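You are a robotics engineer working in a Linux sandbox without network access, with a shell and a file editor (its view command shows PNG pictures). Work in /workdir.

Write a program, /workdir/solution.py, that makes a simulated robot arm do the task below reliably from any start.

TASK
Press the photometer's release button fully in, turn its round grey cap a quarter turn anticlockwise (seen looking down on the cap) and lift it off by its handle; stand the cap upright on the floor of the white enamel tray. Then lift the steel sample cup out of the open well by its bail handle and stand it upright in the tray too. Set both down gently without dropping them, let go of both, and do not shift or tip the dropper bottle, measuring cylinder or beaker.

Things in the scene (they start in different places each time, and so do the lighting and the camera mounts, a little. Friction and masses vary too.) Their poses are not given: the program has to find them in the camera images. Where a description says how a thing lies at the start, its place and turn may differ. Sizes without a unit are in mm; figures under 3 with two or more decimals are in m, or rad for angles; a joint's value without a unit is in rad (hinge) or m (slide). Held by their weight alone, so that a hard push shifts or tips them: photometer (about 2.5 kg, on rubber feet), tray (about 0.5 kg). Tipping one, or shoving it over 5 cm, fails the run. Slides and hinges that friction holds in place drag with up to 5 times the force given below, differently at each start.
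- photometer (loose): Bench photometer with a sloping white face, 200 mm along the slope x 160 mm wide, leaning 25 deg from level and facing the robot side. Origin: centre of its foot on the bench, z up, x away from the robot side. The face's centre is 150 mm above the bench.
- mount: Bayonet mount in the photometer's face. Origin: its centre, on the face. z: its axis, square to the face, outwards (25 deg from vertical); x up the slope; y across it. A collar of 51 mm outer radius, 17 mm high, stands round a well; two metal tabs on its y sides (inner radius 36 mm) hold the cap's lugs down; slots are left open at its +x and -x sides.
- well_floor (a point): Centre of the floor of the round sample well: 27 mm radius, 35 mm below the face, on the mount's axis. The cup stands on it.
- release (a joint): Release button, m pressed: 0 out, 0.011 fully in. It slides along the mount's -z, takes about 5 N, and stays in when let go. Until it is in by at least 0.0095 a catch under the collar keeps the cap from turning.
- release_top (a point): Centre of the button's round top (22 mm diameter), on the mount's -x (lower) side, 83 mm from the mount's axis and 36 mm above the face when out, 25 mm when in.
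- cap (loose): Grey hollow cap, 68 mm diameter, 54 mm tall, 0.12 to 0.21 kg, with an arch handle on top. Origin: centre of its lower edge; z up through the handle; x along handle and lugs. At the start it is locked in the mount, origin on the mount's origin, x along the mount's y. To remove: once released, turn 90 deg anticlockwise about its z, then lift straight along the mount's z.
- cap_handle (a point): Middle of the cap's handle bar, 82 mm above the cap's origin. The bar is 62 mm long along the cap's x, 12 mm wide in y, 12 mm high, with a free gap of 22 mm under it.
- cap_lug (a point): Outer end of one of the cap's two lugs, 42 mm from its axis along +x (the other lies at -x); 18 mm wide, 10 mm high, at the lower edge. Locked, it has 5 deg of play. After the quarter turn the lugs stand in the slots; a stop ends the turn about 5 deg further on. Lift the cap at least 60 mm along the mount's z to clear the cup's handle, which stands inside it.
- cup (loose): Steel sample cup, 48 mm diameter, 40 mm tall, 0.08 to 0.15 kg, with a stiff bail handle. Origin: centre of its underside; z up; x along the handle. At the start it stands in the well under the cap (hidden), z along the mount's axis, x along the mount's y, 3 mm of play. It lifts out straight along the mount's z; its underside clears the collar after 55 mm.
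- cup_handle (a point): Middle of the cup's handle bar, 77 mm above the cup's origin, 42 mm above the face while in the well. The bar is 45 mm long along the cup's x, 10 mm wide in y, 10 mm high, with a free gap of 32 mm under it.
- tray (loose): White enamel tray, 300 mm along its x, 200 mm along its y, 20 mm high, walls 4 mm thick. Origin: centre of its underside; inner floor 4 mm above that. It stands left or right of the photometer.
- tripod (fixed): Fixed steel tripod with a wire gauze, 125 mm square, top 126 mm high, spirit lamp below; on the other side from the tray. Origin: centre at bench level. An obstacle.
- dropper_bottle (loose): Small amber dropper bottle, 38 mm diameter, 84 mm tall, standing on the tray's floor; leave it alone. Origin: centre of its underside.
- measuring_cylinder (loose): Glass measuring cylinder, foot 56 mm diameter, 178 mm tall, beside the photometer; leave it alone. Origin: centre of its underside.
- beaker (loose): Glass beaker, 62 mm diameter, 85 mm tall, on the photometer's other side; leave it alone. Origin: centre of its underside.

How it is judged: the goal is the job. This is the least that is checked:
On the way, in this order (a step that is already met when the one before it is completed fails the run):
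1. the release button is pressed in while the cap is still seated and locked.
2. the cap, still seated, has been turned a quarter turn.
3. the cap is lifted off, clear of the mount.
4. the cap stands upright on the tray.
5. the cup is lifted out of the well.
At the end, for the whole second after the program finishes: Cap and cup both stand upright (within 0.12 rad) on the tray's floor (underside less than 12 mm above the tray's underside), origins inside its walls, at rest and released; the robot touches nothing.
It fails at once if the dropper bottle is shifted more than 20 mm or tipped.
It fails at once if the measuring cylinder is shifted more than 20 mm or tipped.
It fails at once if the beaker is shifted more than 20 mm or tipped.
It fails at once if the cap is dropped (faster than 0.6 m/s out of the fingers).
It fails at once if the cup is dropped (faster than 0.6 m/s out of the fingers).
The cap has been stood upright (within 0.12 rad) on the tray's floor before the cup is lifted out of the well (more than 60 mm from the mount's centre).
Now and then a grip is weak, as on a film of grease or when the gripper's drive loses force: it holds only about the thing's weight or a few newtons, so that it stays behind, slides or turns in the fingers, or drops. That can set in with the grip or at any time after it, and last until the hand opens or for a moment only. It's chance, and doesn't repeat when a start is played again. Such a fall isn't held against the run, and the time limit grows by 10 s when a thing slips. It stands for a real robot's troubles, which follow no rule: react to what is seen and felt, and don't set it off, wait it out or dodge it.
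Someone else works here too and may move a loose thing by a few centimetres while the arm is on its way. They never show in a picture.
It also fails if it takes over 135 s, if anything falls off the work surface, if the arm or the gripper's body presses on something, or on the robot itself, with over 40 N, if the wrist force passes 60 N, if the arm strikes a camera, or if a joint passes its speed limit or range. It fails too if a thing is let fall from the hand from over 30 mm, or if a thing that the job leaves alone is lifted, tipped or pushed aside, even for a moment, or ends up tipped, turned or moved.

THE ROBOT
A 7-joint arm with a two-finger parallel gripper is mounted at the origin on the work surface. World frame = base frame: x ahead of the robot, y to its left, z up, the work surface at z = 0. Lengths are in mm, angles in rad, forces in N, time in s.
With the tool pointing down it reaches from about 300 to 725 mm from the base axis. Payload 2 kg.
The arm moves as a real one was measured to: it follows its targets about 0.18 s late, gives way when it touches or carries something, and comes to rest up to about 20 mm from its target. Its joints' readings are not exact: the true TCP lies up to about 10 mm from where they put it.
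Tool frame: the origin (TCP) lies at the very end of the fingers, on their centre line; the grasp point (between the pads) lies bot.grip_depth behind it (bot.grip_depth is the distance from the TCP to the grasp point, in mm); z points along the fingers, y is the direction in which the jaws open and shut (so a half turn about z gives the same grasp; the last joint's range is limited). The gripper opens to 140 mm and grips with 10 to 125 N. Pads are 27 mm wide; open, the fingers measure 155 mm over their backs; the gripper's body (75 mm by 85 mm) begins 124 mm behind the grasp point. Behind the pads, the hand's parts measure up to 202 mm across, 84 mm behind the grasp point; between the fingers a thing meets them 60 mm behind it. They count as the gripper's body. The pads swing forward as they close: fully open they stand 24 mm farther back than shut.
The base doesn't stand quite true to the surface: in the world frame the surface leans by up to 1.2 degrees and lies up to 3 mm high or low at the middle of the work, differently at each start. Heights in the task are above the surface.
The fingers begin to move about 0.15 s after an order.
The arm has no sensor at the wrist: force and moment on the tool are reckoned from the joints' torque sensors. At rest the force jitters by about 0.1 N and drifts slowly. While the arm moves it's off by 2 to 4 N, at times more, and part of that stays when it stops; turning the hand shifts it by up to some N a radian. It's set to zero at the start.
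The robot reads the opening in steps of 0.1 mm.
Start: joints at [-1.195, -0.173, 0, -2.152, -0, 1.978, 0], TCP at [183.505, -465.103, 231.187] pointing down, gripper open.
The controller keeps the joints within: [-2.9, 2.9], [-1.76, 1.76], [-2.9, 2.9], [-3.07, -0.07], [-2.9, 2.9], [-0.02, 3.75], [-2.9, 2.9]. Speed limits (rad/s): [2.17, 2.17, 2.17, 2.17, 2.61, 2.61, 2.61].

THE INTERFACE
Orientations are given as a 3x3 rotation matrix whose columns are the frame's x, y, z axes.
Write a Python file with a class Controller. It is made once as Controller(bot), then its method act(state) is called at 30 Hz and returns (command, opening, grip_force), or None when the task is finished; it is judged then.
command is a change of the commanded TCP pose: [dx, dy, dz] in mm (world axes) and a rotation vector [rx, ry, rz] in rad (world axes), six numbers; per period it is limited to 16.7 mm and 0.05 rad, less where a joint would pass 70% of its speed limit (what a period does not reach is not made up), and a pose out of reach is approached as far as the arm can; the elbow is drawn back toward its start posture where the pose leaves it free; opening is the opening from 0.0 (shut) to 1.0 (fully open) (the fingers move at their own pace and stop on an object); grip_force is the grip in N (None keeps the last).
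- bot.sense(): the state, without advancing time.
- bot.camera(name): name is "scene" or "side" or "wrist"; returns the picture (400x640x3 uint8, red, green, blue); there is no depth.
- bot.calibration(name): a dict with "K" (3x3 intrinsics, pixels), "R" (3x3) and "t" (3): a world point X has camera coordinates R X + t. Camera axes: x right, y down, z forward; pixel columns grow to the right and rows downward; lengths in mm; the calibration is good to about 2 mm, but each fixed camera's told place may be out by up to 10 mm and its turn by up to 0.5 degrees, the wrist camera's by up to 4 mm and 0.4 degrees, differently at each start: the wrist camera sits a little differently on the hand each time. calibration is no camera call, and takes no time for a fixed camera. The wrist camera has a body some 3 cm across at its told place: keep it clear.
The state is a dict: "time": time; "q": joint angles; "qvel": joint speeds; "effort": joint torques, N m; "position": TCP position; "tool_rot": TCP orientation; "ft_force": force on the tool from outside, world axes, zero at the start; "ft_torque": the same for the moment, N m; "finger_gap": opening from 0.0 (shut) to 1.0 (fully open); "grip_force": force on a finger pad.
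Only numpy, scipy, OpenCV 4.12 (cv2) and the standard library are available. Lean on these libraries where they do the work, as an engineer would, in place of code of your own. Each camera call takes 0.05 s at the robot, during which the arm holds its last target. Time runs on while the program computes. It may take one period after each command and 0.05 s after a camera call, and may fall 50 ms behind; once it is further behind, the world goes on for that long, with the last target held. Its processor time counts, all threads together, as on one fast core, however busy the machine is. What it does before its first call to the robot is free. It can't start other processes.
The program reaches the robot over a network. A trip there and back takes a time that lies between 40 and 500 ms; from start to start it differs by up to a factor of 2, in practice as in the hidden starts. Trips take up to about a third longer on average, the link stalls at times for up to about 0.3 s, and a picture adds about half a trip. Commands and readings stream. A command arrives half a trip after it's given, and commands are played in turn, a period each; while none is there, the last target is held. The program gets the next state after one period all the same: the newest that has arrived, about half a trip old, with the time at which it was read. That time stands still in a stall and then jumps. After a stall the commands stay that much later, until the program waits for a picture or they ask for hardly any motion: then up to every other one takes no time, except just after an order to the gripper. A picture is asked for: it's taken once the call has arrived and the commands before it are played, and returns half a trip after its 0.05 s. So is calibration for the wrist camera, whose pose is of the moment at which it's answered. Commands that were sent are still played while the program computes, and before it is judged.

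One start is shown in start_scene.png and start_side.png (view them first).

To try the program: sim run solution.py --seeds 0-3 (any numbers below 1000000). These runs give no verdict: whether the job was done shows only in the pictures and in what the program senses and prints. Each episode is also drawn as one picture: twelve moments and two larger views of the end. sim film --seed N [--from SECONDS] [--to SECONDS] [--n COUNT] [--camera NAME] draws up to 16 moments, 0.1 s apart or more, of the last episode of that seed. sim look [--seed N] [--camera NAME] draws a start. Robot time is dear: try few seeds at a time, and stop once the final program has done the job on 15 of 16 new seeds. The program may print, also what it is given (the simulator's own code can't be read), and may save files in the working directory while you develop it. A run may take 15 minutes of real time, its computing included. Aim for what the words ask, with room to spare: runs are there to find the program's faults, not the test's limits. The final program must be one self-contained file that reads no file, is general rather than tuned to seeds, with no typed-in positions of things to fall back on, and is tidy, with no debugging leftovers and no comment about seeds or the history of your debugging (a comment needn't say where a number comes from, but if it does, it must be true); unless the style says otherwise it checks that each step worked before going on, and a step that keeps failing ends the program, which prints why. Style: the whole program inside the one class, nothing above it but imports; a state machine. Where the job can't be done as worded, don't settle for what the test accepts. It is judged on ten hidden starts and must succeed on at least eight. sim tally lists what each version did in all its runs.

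View /workdir/start_scene.png

View /workdir/start_side.png

```bash
cd /workdir; ls -la; sim --help; sim run --help; sim film --help; sim look --help; nproc; python3 -c "import cv2,scipy,numpy;print(cv2.__version__,scipy.__version__,numpy.__version__)"
```

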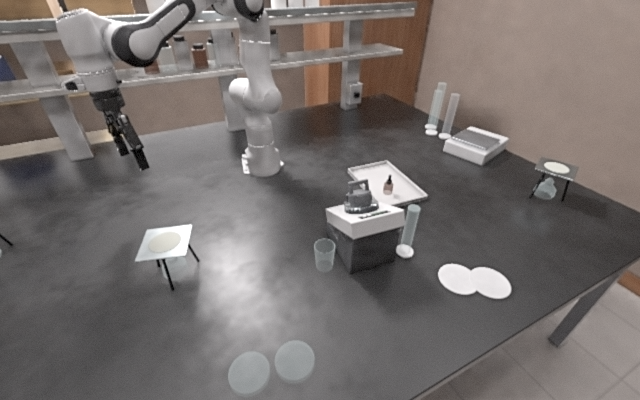

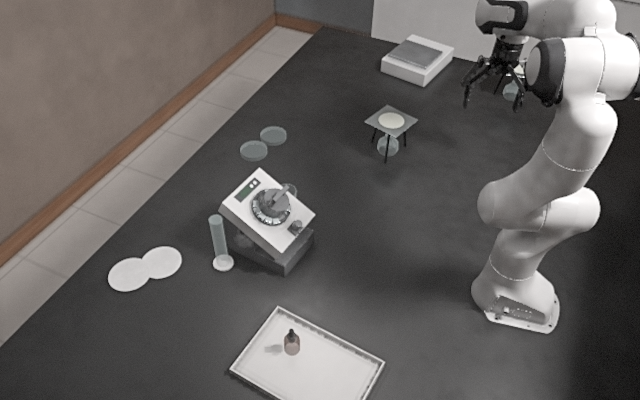

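```text
total 676
drwxr-xr-x  3 agent agent   4096 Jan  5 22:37 .
drwxr-xr-x 23 root  root    4096 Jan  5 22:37 ..
drwxr-xr-x  2 agent agent   4096 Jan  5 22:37 pics
-rw-r--r--  1 agent agent 341074 Jan  1  1970 start_scene.png
-rw-r--r--  1 agent agent 334422 Jan  1  1970 start_side.png
usage: sim [-h] {run,look,film,tally} ...

positional arguments:
  {run,look,film,tally}

options:
  -h, --help            show this help message and exit
usage: sim run [-h] [--seeds SEEDS] [--film] program

positional arguments:
  program

options:
  -h, --help     show this help message and exit
  --seeds SEEDS
  --film
usage: sim film [-h] [--seed SEED] [--from START] [--to STOP] [--n N]
                [--camera CAMERA]

options:
  -h, --help       show this help message and exit
  --seed SEED
  --from START
  --to STOP
  --n N
  --camera CAMERA
usage: sim look [-h] [--seed SEED] [--camera CAMERA]

options:
  -h, --help       show this help message and exit
  --seed SEED
  --camera CAMERA
4
4.12.0 1.16.1 2.3.5
```

```bash
cd /workdir; for s in 1 2 3 4 5 6; do sim look --seed $s; done; sim look --seed 1 --camera wrist; sim look --seed 1 --camera side; ls pics; sim tally
```

```text
picture: /workdir/pics/look_1.png
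picture: /workdir/pics/look_2.png
picture: /workdir/pics/look_3.png
picture: /workdir/pics/look_4.png
picture: /workdir/pics/look_5.png
picture: /workdir/pics/look_6.png
picture: /workdir/pics/look_7.png
picture: /workdir/pics/look_8.png
look_1.png
look_2.png
look_3.png
look_4.png
look_5.png
look_6.png
look_7.png
look_8.png
no runs yet
```

```bash
cd /workdir; python3 -c "
import cv2,numpy as np
im=[cv2.imread(f'pics/look_{i}.png') for i in range(1,9)]
print([i.shape for i in im])
im=[cv2.resize(i,(640,400)) if i.shape[:2]!=(400,640) else i for i in im]
cv2.imwrite('m.png',np.vstack([np.hstack(im[i:i+2]) for i in range(0,8,2)]))"
```

View /workdir/m.png

```text
[(400, 640, 3), (400, 640, 3), (400, 640, 3), (400, 640, 3), (400, 640, 3), (400, 640, 3), (400, 640, 3), (400, 640, 3)]
```

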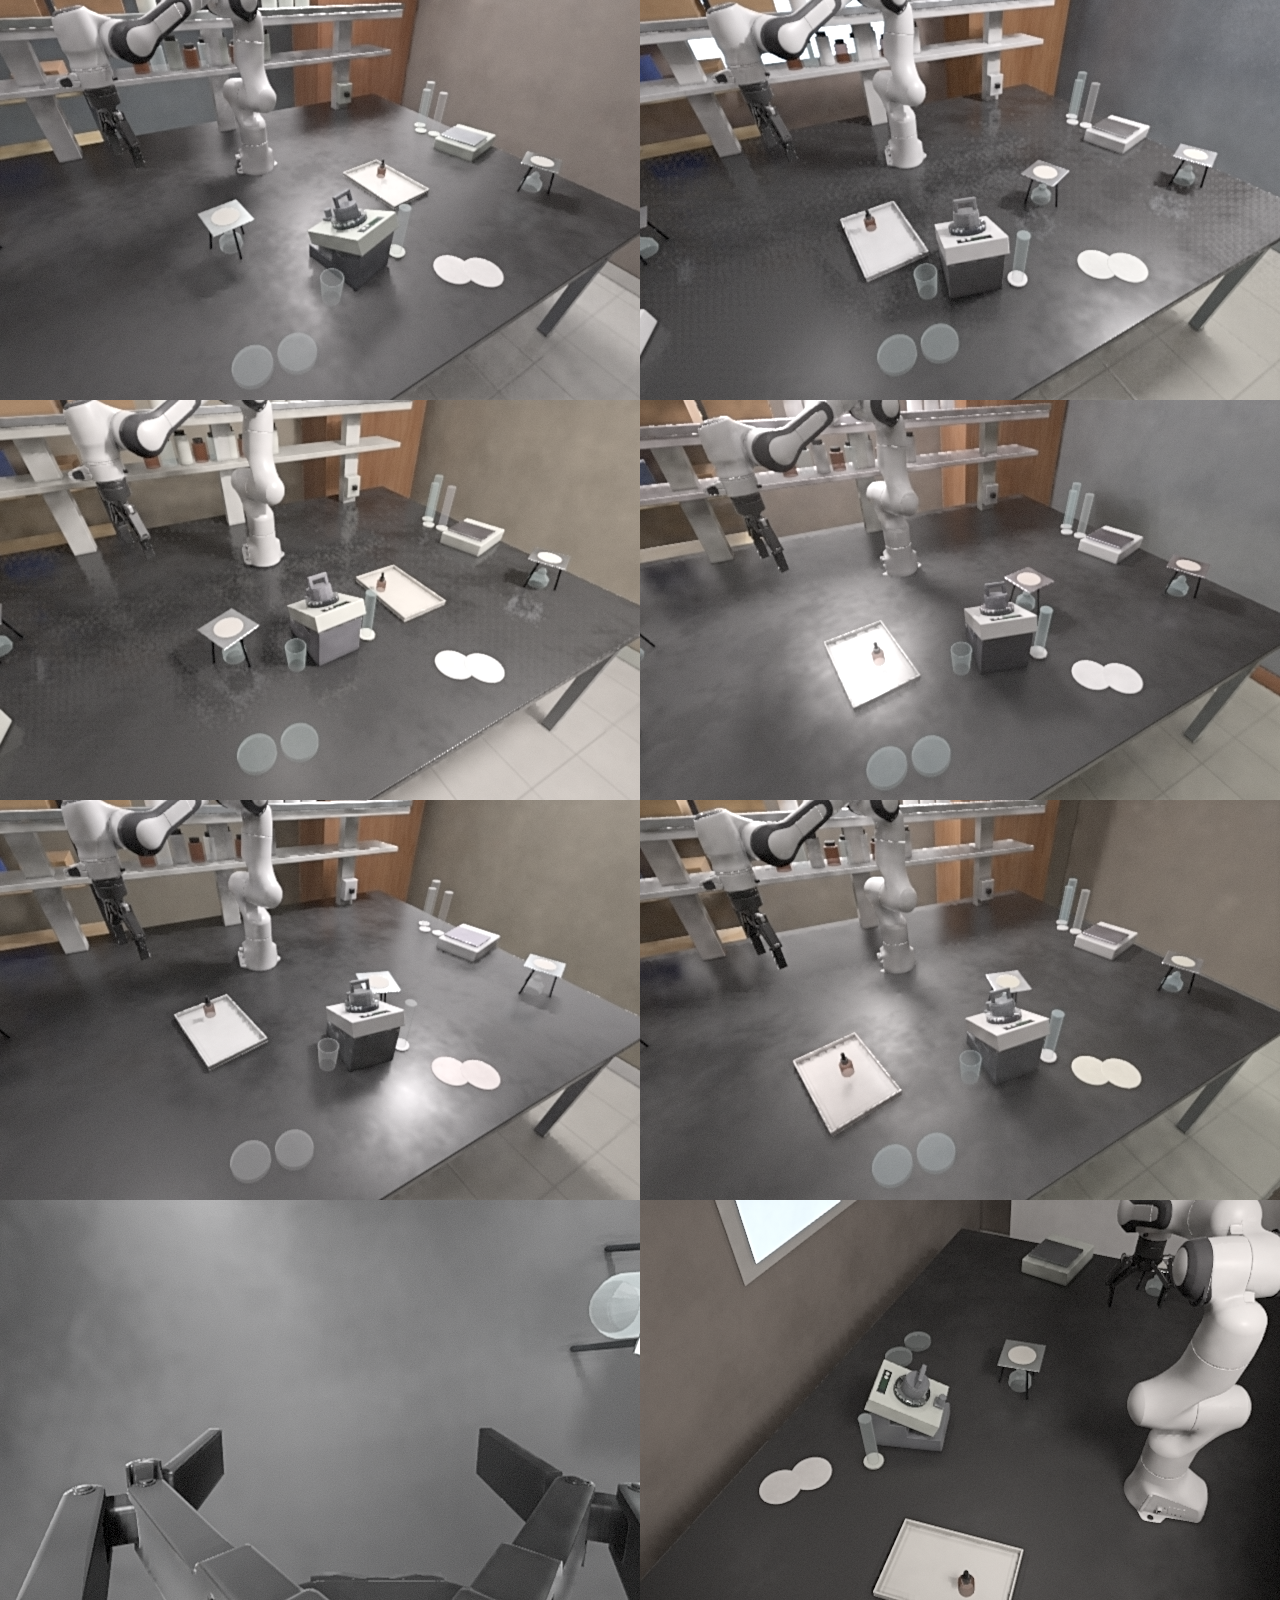

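```bash
cd /workdir; mkdir -p data; cat > probe0.py <<'E'
import numpy as np, pickle, time, os
class Controller:
    def __init__(s,bot):
        s.bot=bot
    def act(s,st):
        np.set_printoptions(precision=3,suppress=True)
        d={'st':st}
        for c in ('scene','side','wrist'):
            d[c]=(s.bot.camera(c),s.bot.calibration(c))
            print(c,s.bot.sense()['time'])
        n=len([f for f in os.listdir('data') if f.startswith('p0_')])
        if n==0:
            print(st,s.bot.grip_depth, dir(s.bot))
            for c in ('scene','side','wrist'):
                k=d[c][1]; print(c,k, -np.array(k['R']).T@k['t'])
        k=d['wrist'][1];R=np.array(st['tool_rot'])
        print(R.T@np.array(k['R']).T, R.T@(-np.array(k['R']).T@k['t']-st['position']))
        pickle.dump(d,open(f'data/p0_{n}.pkl','wb'))
        return None
E
time sim run probe0.py --seeds 0-7; ls data pics
```

```text
seed 0: ran (2.98 s)
  peaks (forces smoothed over 0.04 s; joint_speed as a share of its limit): {'wrist_N': 0.06, 'joint_speed': 0.0}
  printed:
    scene 0.3167
    side 0.775
    wrist 1.4917
    [[-0.     0.98   0.197]
     [-1.    -0.    -0.001]
     [-0.001 -0.197  0.98 ]] [ -66.623   12.198 -223.429]
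seed 1: ran (4.18 s)
  peaks (forces smoothed over 0.04 s; joint_speed as a share of its limit): {'wrist_N': 0.05, 'joint_speed': 0.0}
  printed:
    scene 0.5167
    side 1.3417
    wrist 2.6667
    [[-0.     0.98   0.197]
     [-1.    -0.    -0.001]
     [-0.001 -0.197  0.98 ]] [ -66.631   12.191 -223.448]
seed 2: ran (3.97 s)
  peaks (forces smoothed over 0.04 s; joint_speed as a share of its limit): {'wrist_N': 0.06, 'joint_speed': 0.0}
  printed:
    scene 0.5167
    side 1.2583
    wrist 2.4333
    [[-0.     0.98   0.197]
     [-1.     0.    -0.001]
     [-0.001 -0.197  0.98 ]] [ -66.644   12.224 -223.43 ]
seed 3: ran (3.54 s)
  peaks (forces smoothed over 0.04 s; joint_speed as a share of its limit): {'wrist_N': 0.07, 'joint_speed': 0.0}
  printed:
    scene 0.4417
    side 1.0083
    wrist 2.0667
    {'time': 0.0, 'q': array([-1.195, -0.168, -0.   , -2.151,  0.   ,  1.978,  0.   ]), 'qvel': array([ 0.   ,  0.001, -0.   , -0.001, -0.   ,  0.   ,  0.   ]), 'effort': array([ -0.52 , -26.543,  -0.782,  24.199,   0.632,   2.639,  -0.029]), 'position': array([ 183.476, -464.983,  228.935]), 'tool_rot': array([[ 0.367, -0.93 , -0.002],
           [-0.93 , -0.367,  0.004],
           [-0.004, -0.   , -1.   ]]), 'ft_force': array([0., 0., 0.]), 'ft_torque': array([-0.004, -0.006, -0.009]), 'grip_force': 0.0, 'finger_gap': 1.0000928571428571} 18.8 ['IKError', '__class__', '__delattr__', '__dict__', '__dir__', '__doc__', '__eq__', '__format__', '__ge__', '__getattribute__', '__getstate__', '__gt__', '__hash__', '__init__', '__init_subclass__', '__le__', '__lt__', '__module__', '__ne__', '__new__', '__reduce__', '__reduce_ex__', '__repr__', '__setattr__', '__sizeof__', '__str__', '__subclasshook__', '__weakref__', 'calibration', 'camera', 'grip_depth', 'sense']
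    scene {'K': array([[311.797,   0.   , 316.687],
           [  0.   , 311.797, 199.854],
           [  0.   ,   0.   ,   1.   ]]), 'R': array([[ 0.452,  0.892,  0.008],
           [ 0.557, -0.275, -0.784],
           [-0.697,  0.359, -0.621]]), 't': array([-240.419, -198.173, 1440.373])} [1222.68  -356.802  741.279]
    side {'K': array([[536.513,   0.   , 320.736],
           [  0.   , 536.513, 198.144],
           [  0.   ,   0.   ,   1.   ]]), 'R': array([[-0.908, -0.42 , -0.011],
           [-0.276,  0.617, -0.737],
           [ 0.316, -0.666, -0.676]]), 't': array([ 471.291,  272.778, 1392.601])} [  62.739  956.896 1147.29 ]
    wrist {'K': array([[378.076,   0.   , 330.785],
           [  0.   , 378.076, 203.038],
           [  0.   ,   0.   ,   1.   ]]), 'R': array([[ 0.93 ,  0.367,  0.001],
           [ 0.36 , -0.913,  0.193],
           [ 0.072, -0.179, -0.981]]), 't': array([  11.848, -513.255,  360.565])} [ 148.017 -408.373  452.659]
    [[-0.     0.98   0.197]
     [-1.    -0.    -0.001]
     [-0.001 -0.197  0.98 ]] [ -66.634   12.199 -223.44 ]
seed 4: ran (3.54 s)
  peaks (forces smoothed over 0.04 s; joint_speed as a share of its limit): {'wrist_N': 0.07, 'joint_speed': 0.0}
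  printed:
    scene 0.4333
    side 1.05
    wrist 2.0583
    [[-0.     0.98   0.197]
     [-1.     0.    -0.001]
     [-0.001 -0.197  0.98 ]] [ -66.638   12.195 -223.43 ]
seed 5: ran (3.35 s)
  peaks (forces smoothed over 0.04 s; joint_speed as a share of its limit): {'wrist_N': 0.05, 'joint_speed': 0.0}
  printed:
    scene 0.4917
    side 1.025
    wrist 1.8833
    [[-0.     0.98   0.197]
     [-1.     0.    -0.001]
     [-0.001 -0.197  0.98 ]] [ -66.621   12.205 -223.441]
seed 6: ran (3.8 s)
  peaks (forces smoothed over 0.04 s; joint_speed as a share of its limit): {'wrist_N': 0.08, 'joint_speed': 0.0}
  printed:
    scene 0.4167
    side 0.95
    wrist 2.2667
    [[-0.     0.98   0.197]
     [-1.    -0.    -0.001]
     [-0.001 -0.197  0.98 ]] [ -66.632   12.174 -223.429]
seed 7: ran (3.33 s)
  peaks (forces smoothed over 0.04 s; joint_speed as a share of its limit): {'wrist_N': 0.06, 'joint_speed': 0.0}
  printed:
    scene 0.4583
    side 0.9583
    wrist 1.8583
    [[-0.     0.98   0.197]
     [-1.    -0.    -0.001]
     [-0.001 -0.197  0.98 ]] [ -66.618   12.18  -223.464]
8 run
data:
p0_0.pkl
p0_1.pkl
p0_2.pkl
p0_3.pkl
p0_4.pkl
p0_5.pkl
p0_6.pkl
p0_7.pkl

pics:
look_1.png
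look_2.png
look_3.png
look_4.png
look_5.png
look_6.png
look_7.png
look_8.png

real	0m23.479s
user	0m0.037s
sys	0m0.010s
```

```bash
cd /workdir; python3 -c "
import cv2,numpy as np,pickle
D=[pickle.load(open(f'data/p0_{i}.pkl','rb')) for i in range(8)]
for c in ('side','wrist'):
  im=[d[c][0][...,::-1] for d in D]
  cv2.imwrite(f'm_{c}.png',np.vstack([np.hstack(im[i:i+2]) for i in range(0,8,2)]))
for d in D: print(d['wrist'][1]['K'].ravel()[[0,2,5]],d['st']['position'])
"
```

View /workdir/m_side.png

View /workdir/m_wrist.png

```text
[378.07567306 330.78463898 203.03761536] [ 183.47550636 -464.98346735  228.93549805]
[378.07567306 330.78463898 203.03761536] [ 183.46281657 -464.96937051  228.93245474]
[378.07567306 330.78463898 203.03761536] [ 183.49059909 -464.9927247   228.92491033]
[378.07567306 330.78463898 203.03761536] [ 183.46234682 -464.98169166  228.91647047]
[378.07567306 330.78463898 203.03761536] [ 183.46665439 -464.95418567  228.90638581]
[378.07567306 330.78463898 203.03761536] [ 183.47942178 -464.99014541  228.94038549]
[378.07567306 330.78463898 203.03761536] [ 183.44481076 -465.00470546  228.93763921]
[378.07567306 330.78463898 203.03761536] [ 183.44387411 -464.95771876  228.89019593]
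```

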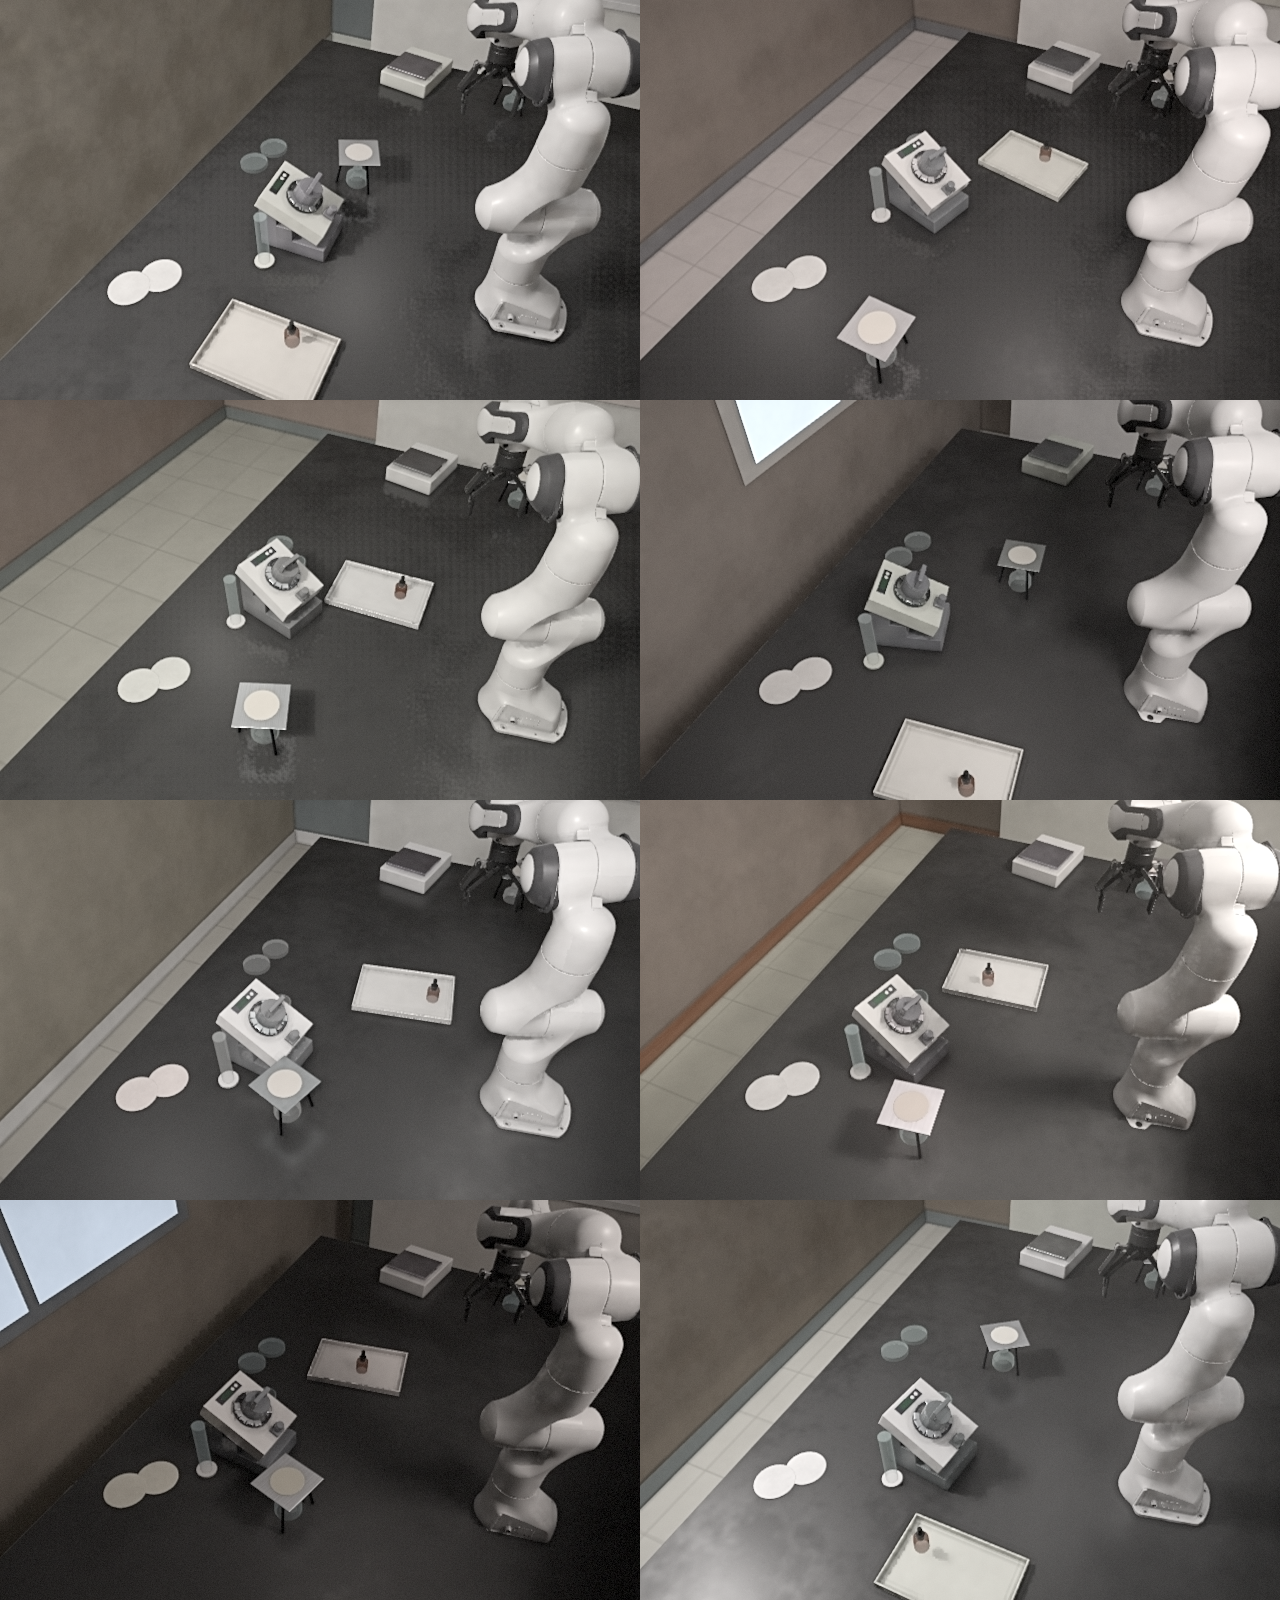

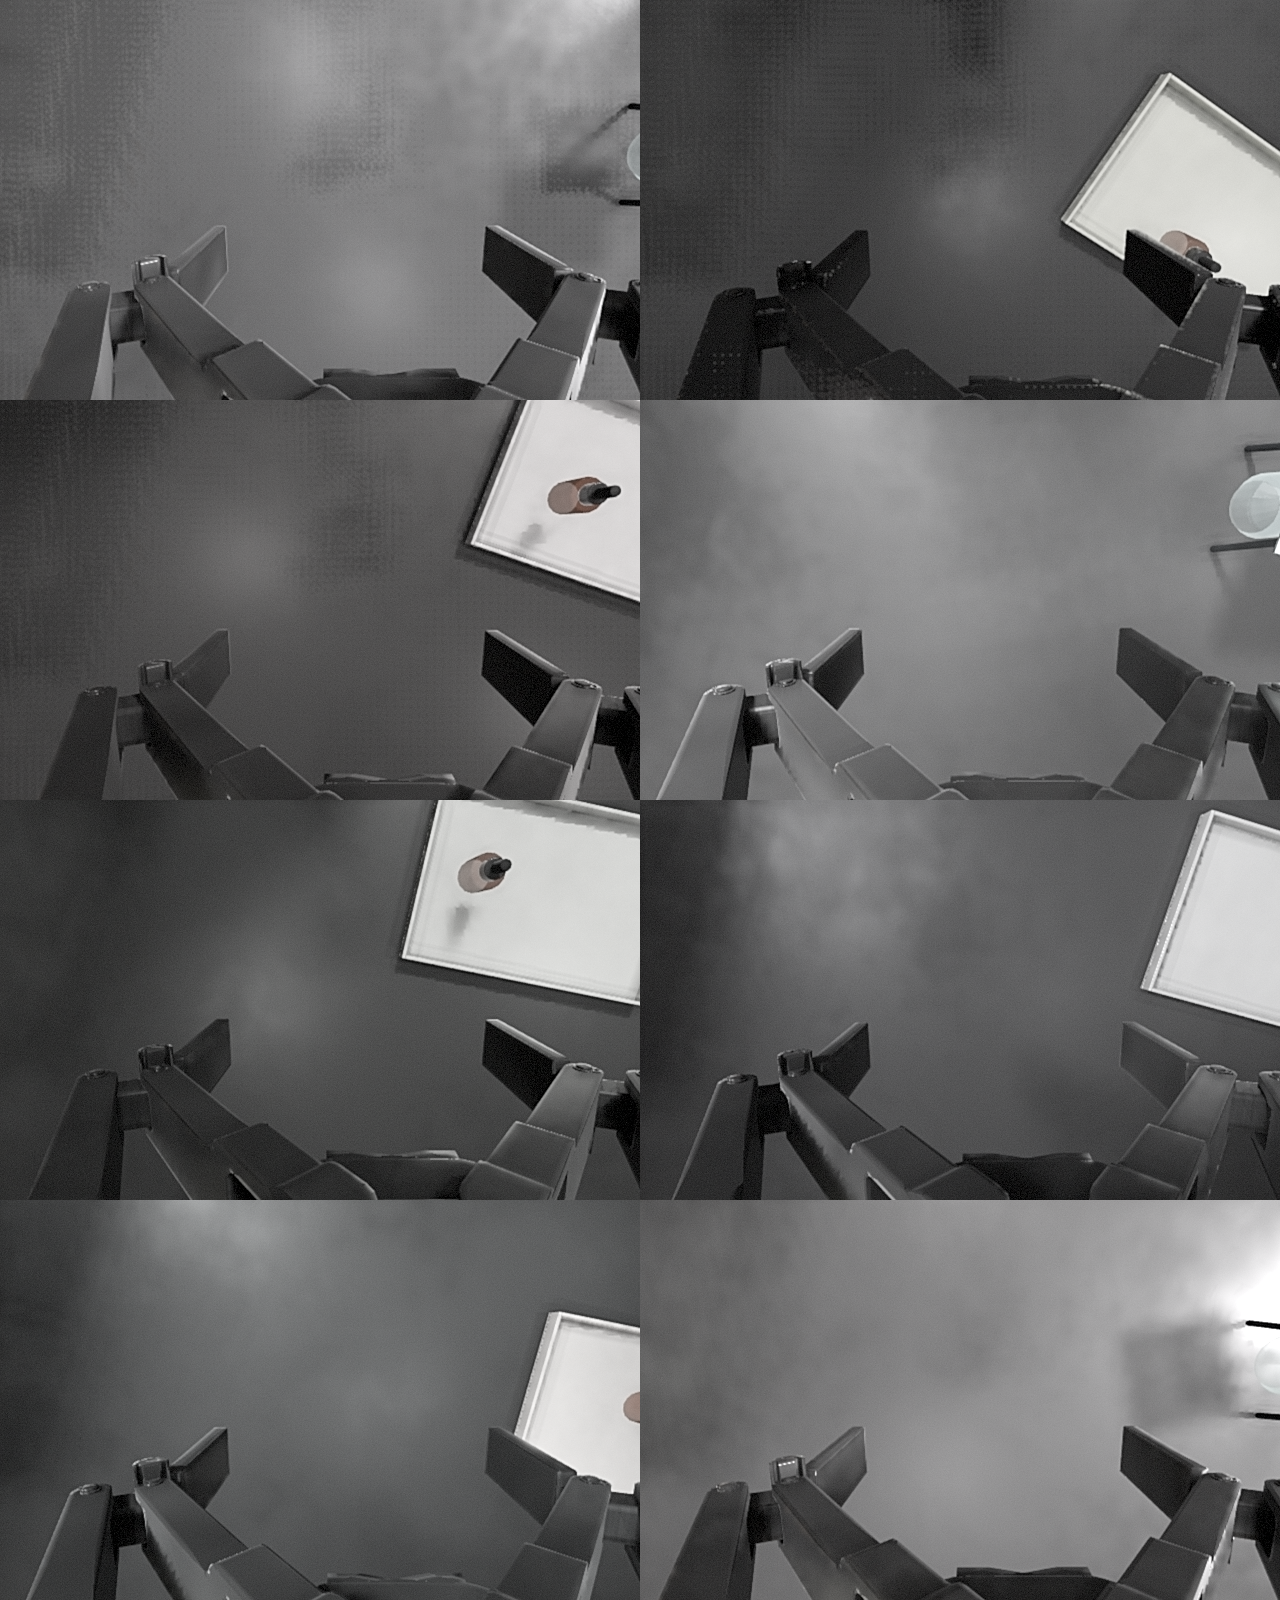

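```bash
cd /workdir; cat > coarse.py <<'E'
import numpy as np, cv2
from scipy.spatial.transform import Rotation as Rot
def rz(a): return Rot.from_rotvec([0,0,a]).as_matrix()
SL=Rot.from_rotvec([0,-np.radians(25),0]).as_matrix()
def proj(k,X):
    c=(X@k['R'].T+k['t'])@k['K'].T
    return c[...,:2]/c[...,2:]
def rect(a,b,z,n):
    t=np.linspace(-.85,.85,n);o=np.ones(n)
    P=np.vstack([np.c_[a*o,b*t],np.c_[-a*o,b*t],np.c_[a*t,b*o],np.c_[a*t,-b*o]])
    N=np.repeat([[1,0,0],[-1,0,0],[0,1,0],[0,-1,0]],n,0)
    return np.c_[P,np.full(4*n,z)],N
def search(views,a,b,tilt,z,xs,ys,yaws,m):
    P,N=rect(a,b,0,6)
    G=np.stack(np.meshgrid(xs,ys,[z]),-1).reshape(-1,3).astype(np.float32)
    best=(-1e9,)
    for yaw in yaws:
        R=rz(yaw)@tilt; sc=0
        for g,k in views:
            v=[]
            for s in (-m,m):
                uv=proj(k,G[:,None]+(P+s*N)@R.T).astype(np.float32)
                v.append(cv2.remap(g,uv,None,cv2.INTER_LINEAR,borderMode=cv2.BORDER_REPLICATE))
            d=np.clip(v[0]-v[1],-.5,.7).reshape(len(G),4,-1).mean(2)
            sc=sc+d.mean(1)+d.min(1)*.0
        i=sc.argmax()
        if sc[i]>best[0]: best=(sc[i],G[i],yaw)
    return best
def logg(im): return np.log(cv2.GaussianBlur(im.min(2).astype(np.float32),(0,0),1)+8)
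def find(d):
    V={c:(logg(d[c][0]),d[c][1]) for c in ('scene','side')}
    ph=search([V['side']],100,80,SL,150,np.arange(350,760,12),np.arange(-300,300,12),np.arange(-.8,.81,.1),12)
    tr=search([V['side'],V['scene']],150,100,np.eye(3),20,np.arange(150,760,16),np.arange(-600,600,16),np.arange(0,np.pi,.12),16)
    return ph,tr
if __name__=='__main__':
    import pickle,time
    out=[]
    for i in range(8):
        d=pickle.load(open(f'data/p0_{i}.pkl','rb'));t=time.time()
        ph,tr=find(d);print(ph,tr,time.time()-t)
        im=d['side'][0][...,::-1].copy()
        for (s,p,y),a,b,T in ((ph,100,80,SL),(tr,150,100,np.eye(3))):
            C=np.array([[a,b,0],[a,-b,0],[-a,-b,0],[-a,b,0]])@(rz(y)@T).T+p
            cv2.polylines(im,[proj(d['side'][1],C).astype(np.int32)],True,(0,0,255))
        out.append(im[100:,150:500])
    cv2.imwrite('m.png',np.vstack([np.hstack(out[:4]),np.hstack(out[4:])]))
E
python3 coarse.py
```

View /workdir/m.png

```text
(np.float32(0.502984), array([578., -12., 150.], dtype=float32), np.float64(-2.220446049250313e-16)) (np.float32(1.1222689), array([486., 376.,  20.], dtype=float32), np.float64(0.0)) 0.9889910221099854
(np.float32(0.53410876), array([674., -60., 150.], dtype=float32), np.float64(-0.30000000000000016)) (np.float32(1.1084936), array([ 438., -376.,   20.], dtype=float32), np.float64(3.0)) 0.7495355606079102
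(np.float32(0.5130202), array([698., -48., 150.], dtype=float32), np.float64(-0.30000000000000016)) (np.float32(1.3027467), array([ 454., -232.,   20.], dtype=float32), np.float64(0.12)) 0.7140669822692871
(np.float32(0.52428216), array([662.,  48., 150.], dtype=float32), np.float64(0.19999999999999973)) (np.float32(0.9423221), array([390., 408.,  20.], dtype=float32), np.float64(0.12)) 0.679901123046875
(np.float32(0.51045233), array([638., 108., 150.], dtype=float32), np.float64(-0.20000000000000018)) (np.float32(1.1034935), array([ 374., -280.,   20.], dtype=float32), np.float64(0.24)) 0.6242561340332031
(np.float32(0.63206804), array([626., 108., 150.], dtype=float32), np.float64(-0.20000000000000018)) (np.float32(1.0270368), array([ 502., -264.,   20.], dtype=float32), np.float64(0.12)) 0.6278026103973389
(np.float32(0.63507664), array([686.,  96., 150.], dtype=float32), np.float64(-0.1000000000000002)) (np.float32(1.111506), array([ 550., -360.,   20.], dtype=float32), np.float64(0.12)) 0.8056139945983887
(np.float32(0.5110999), array([566., 132., 150.], dtype=float32), np.float64(-0.20000000000000018)) (np.float32(0.81380147), array([358., 424.,  20.], dtype=float32), np.float64(0.0)) 0.732243537902832
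```

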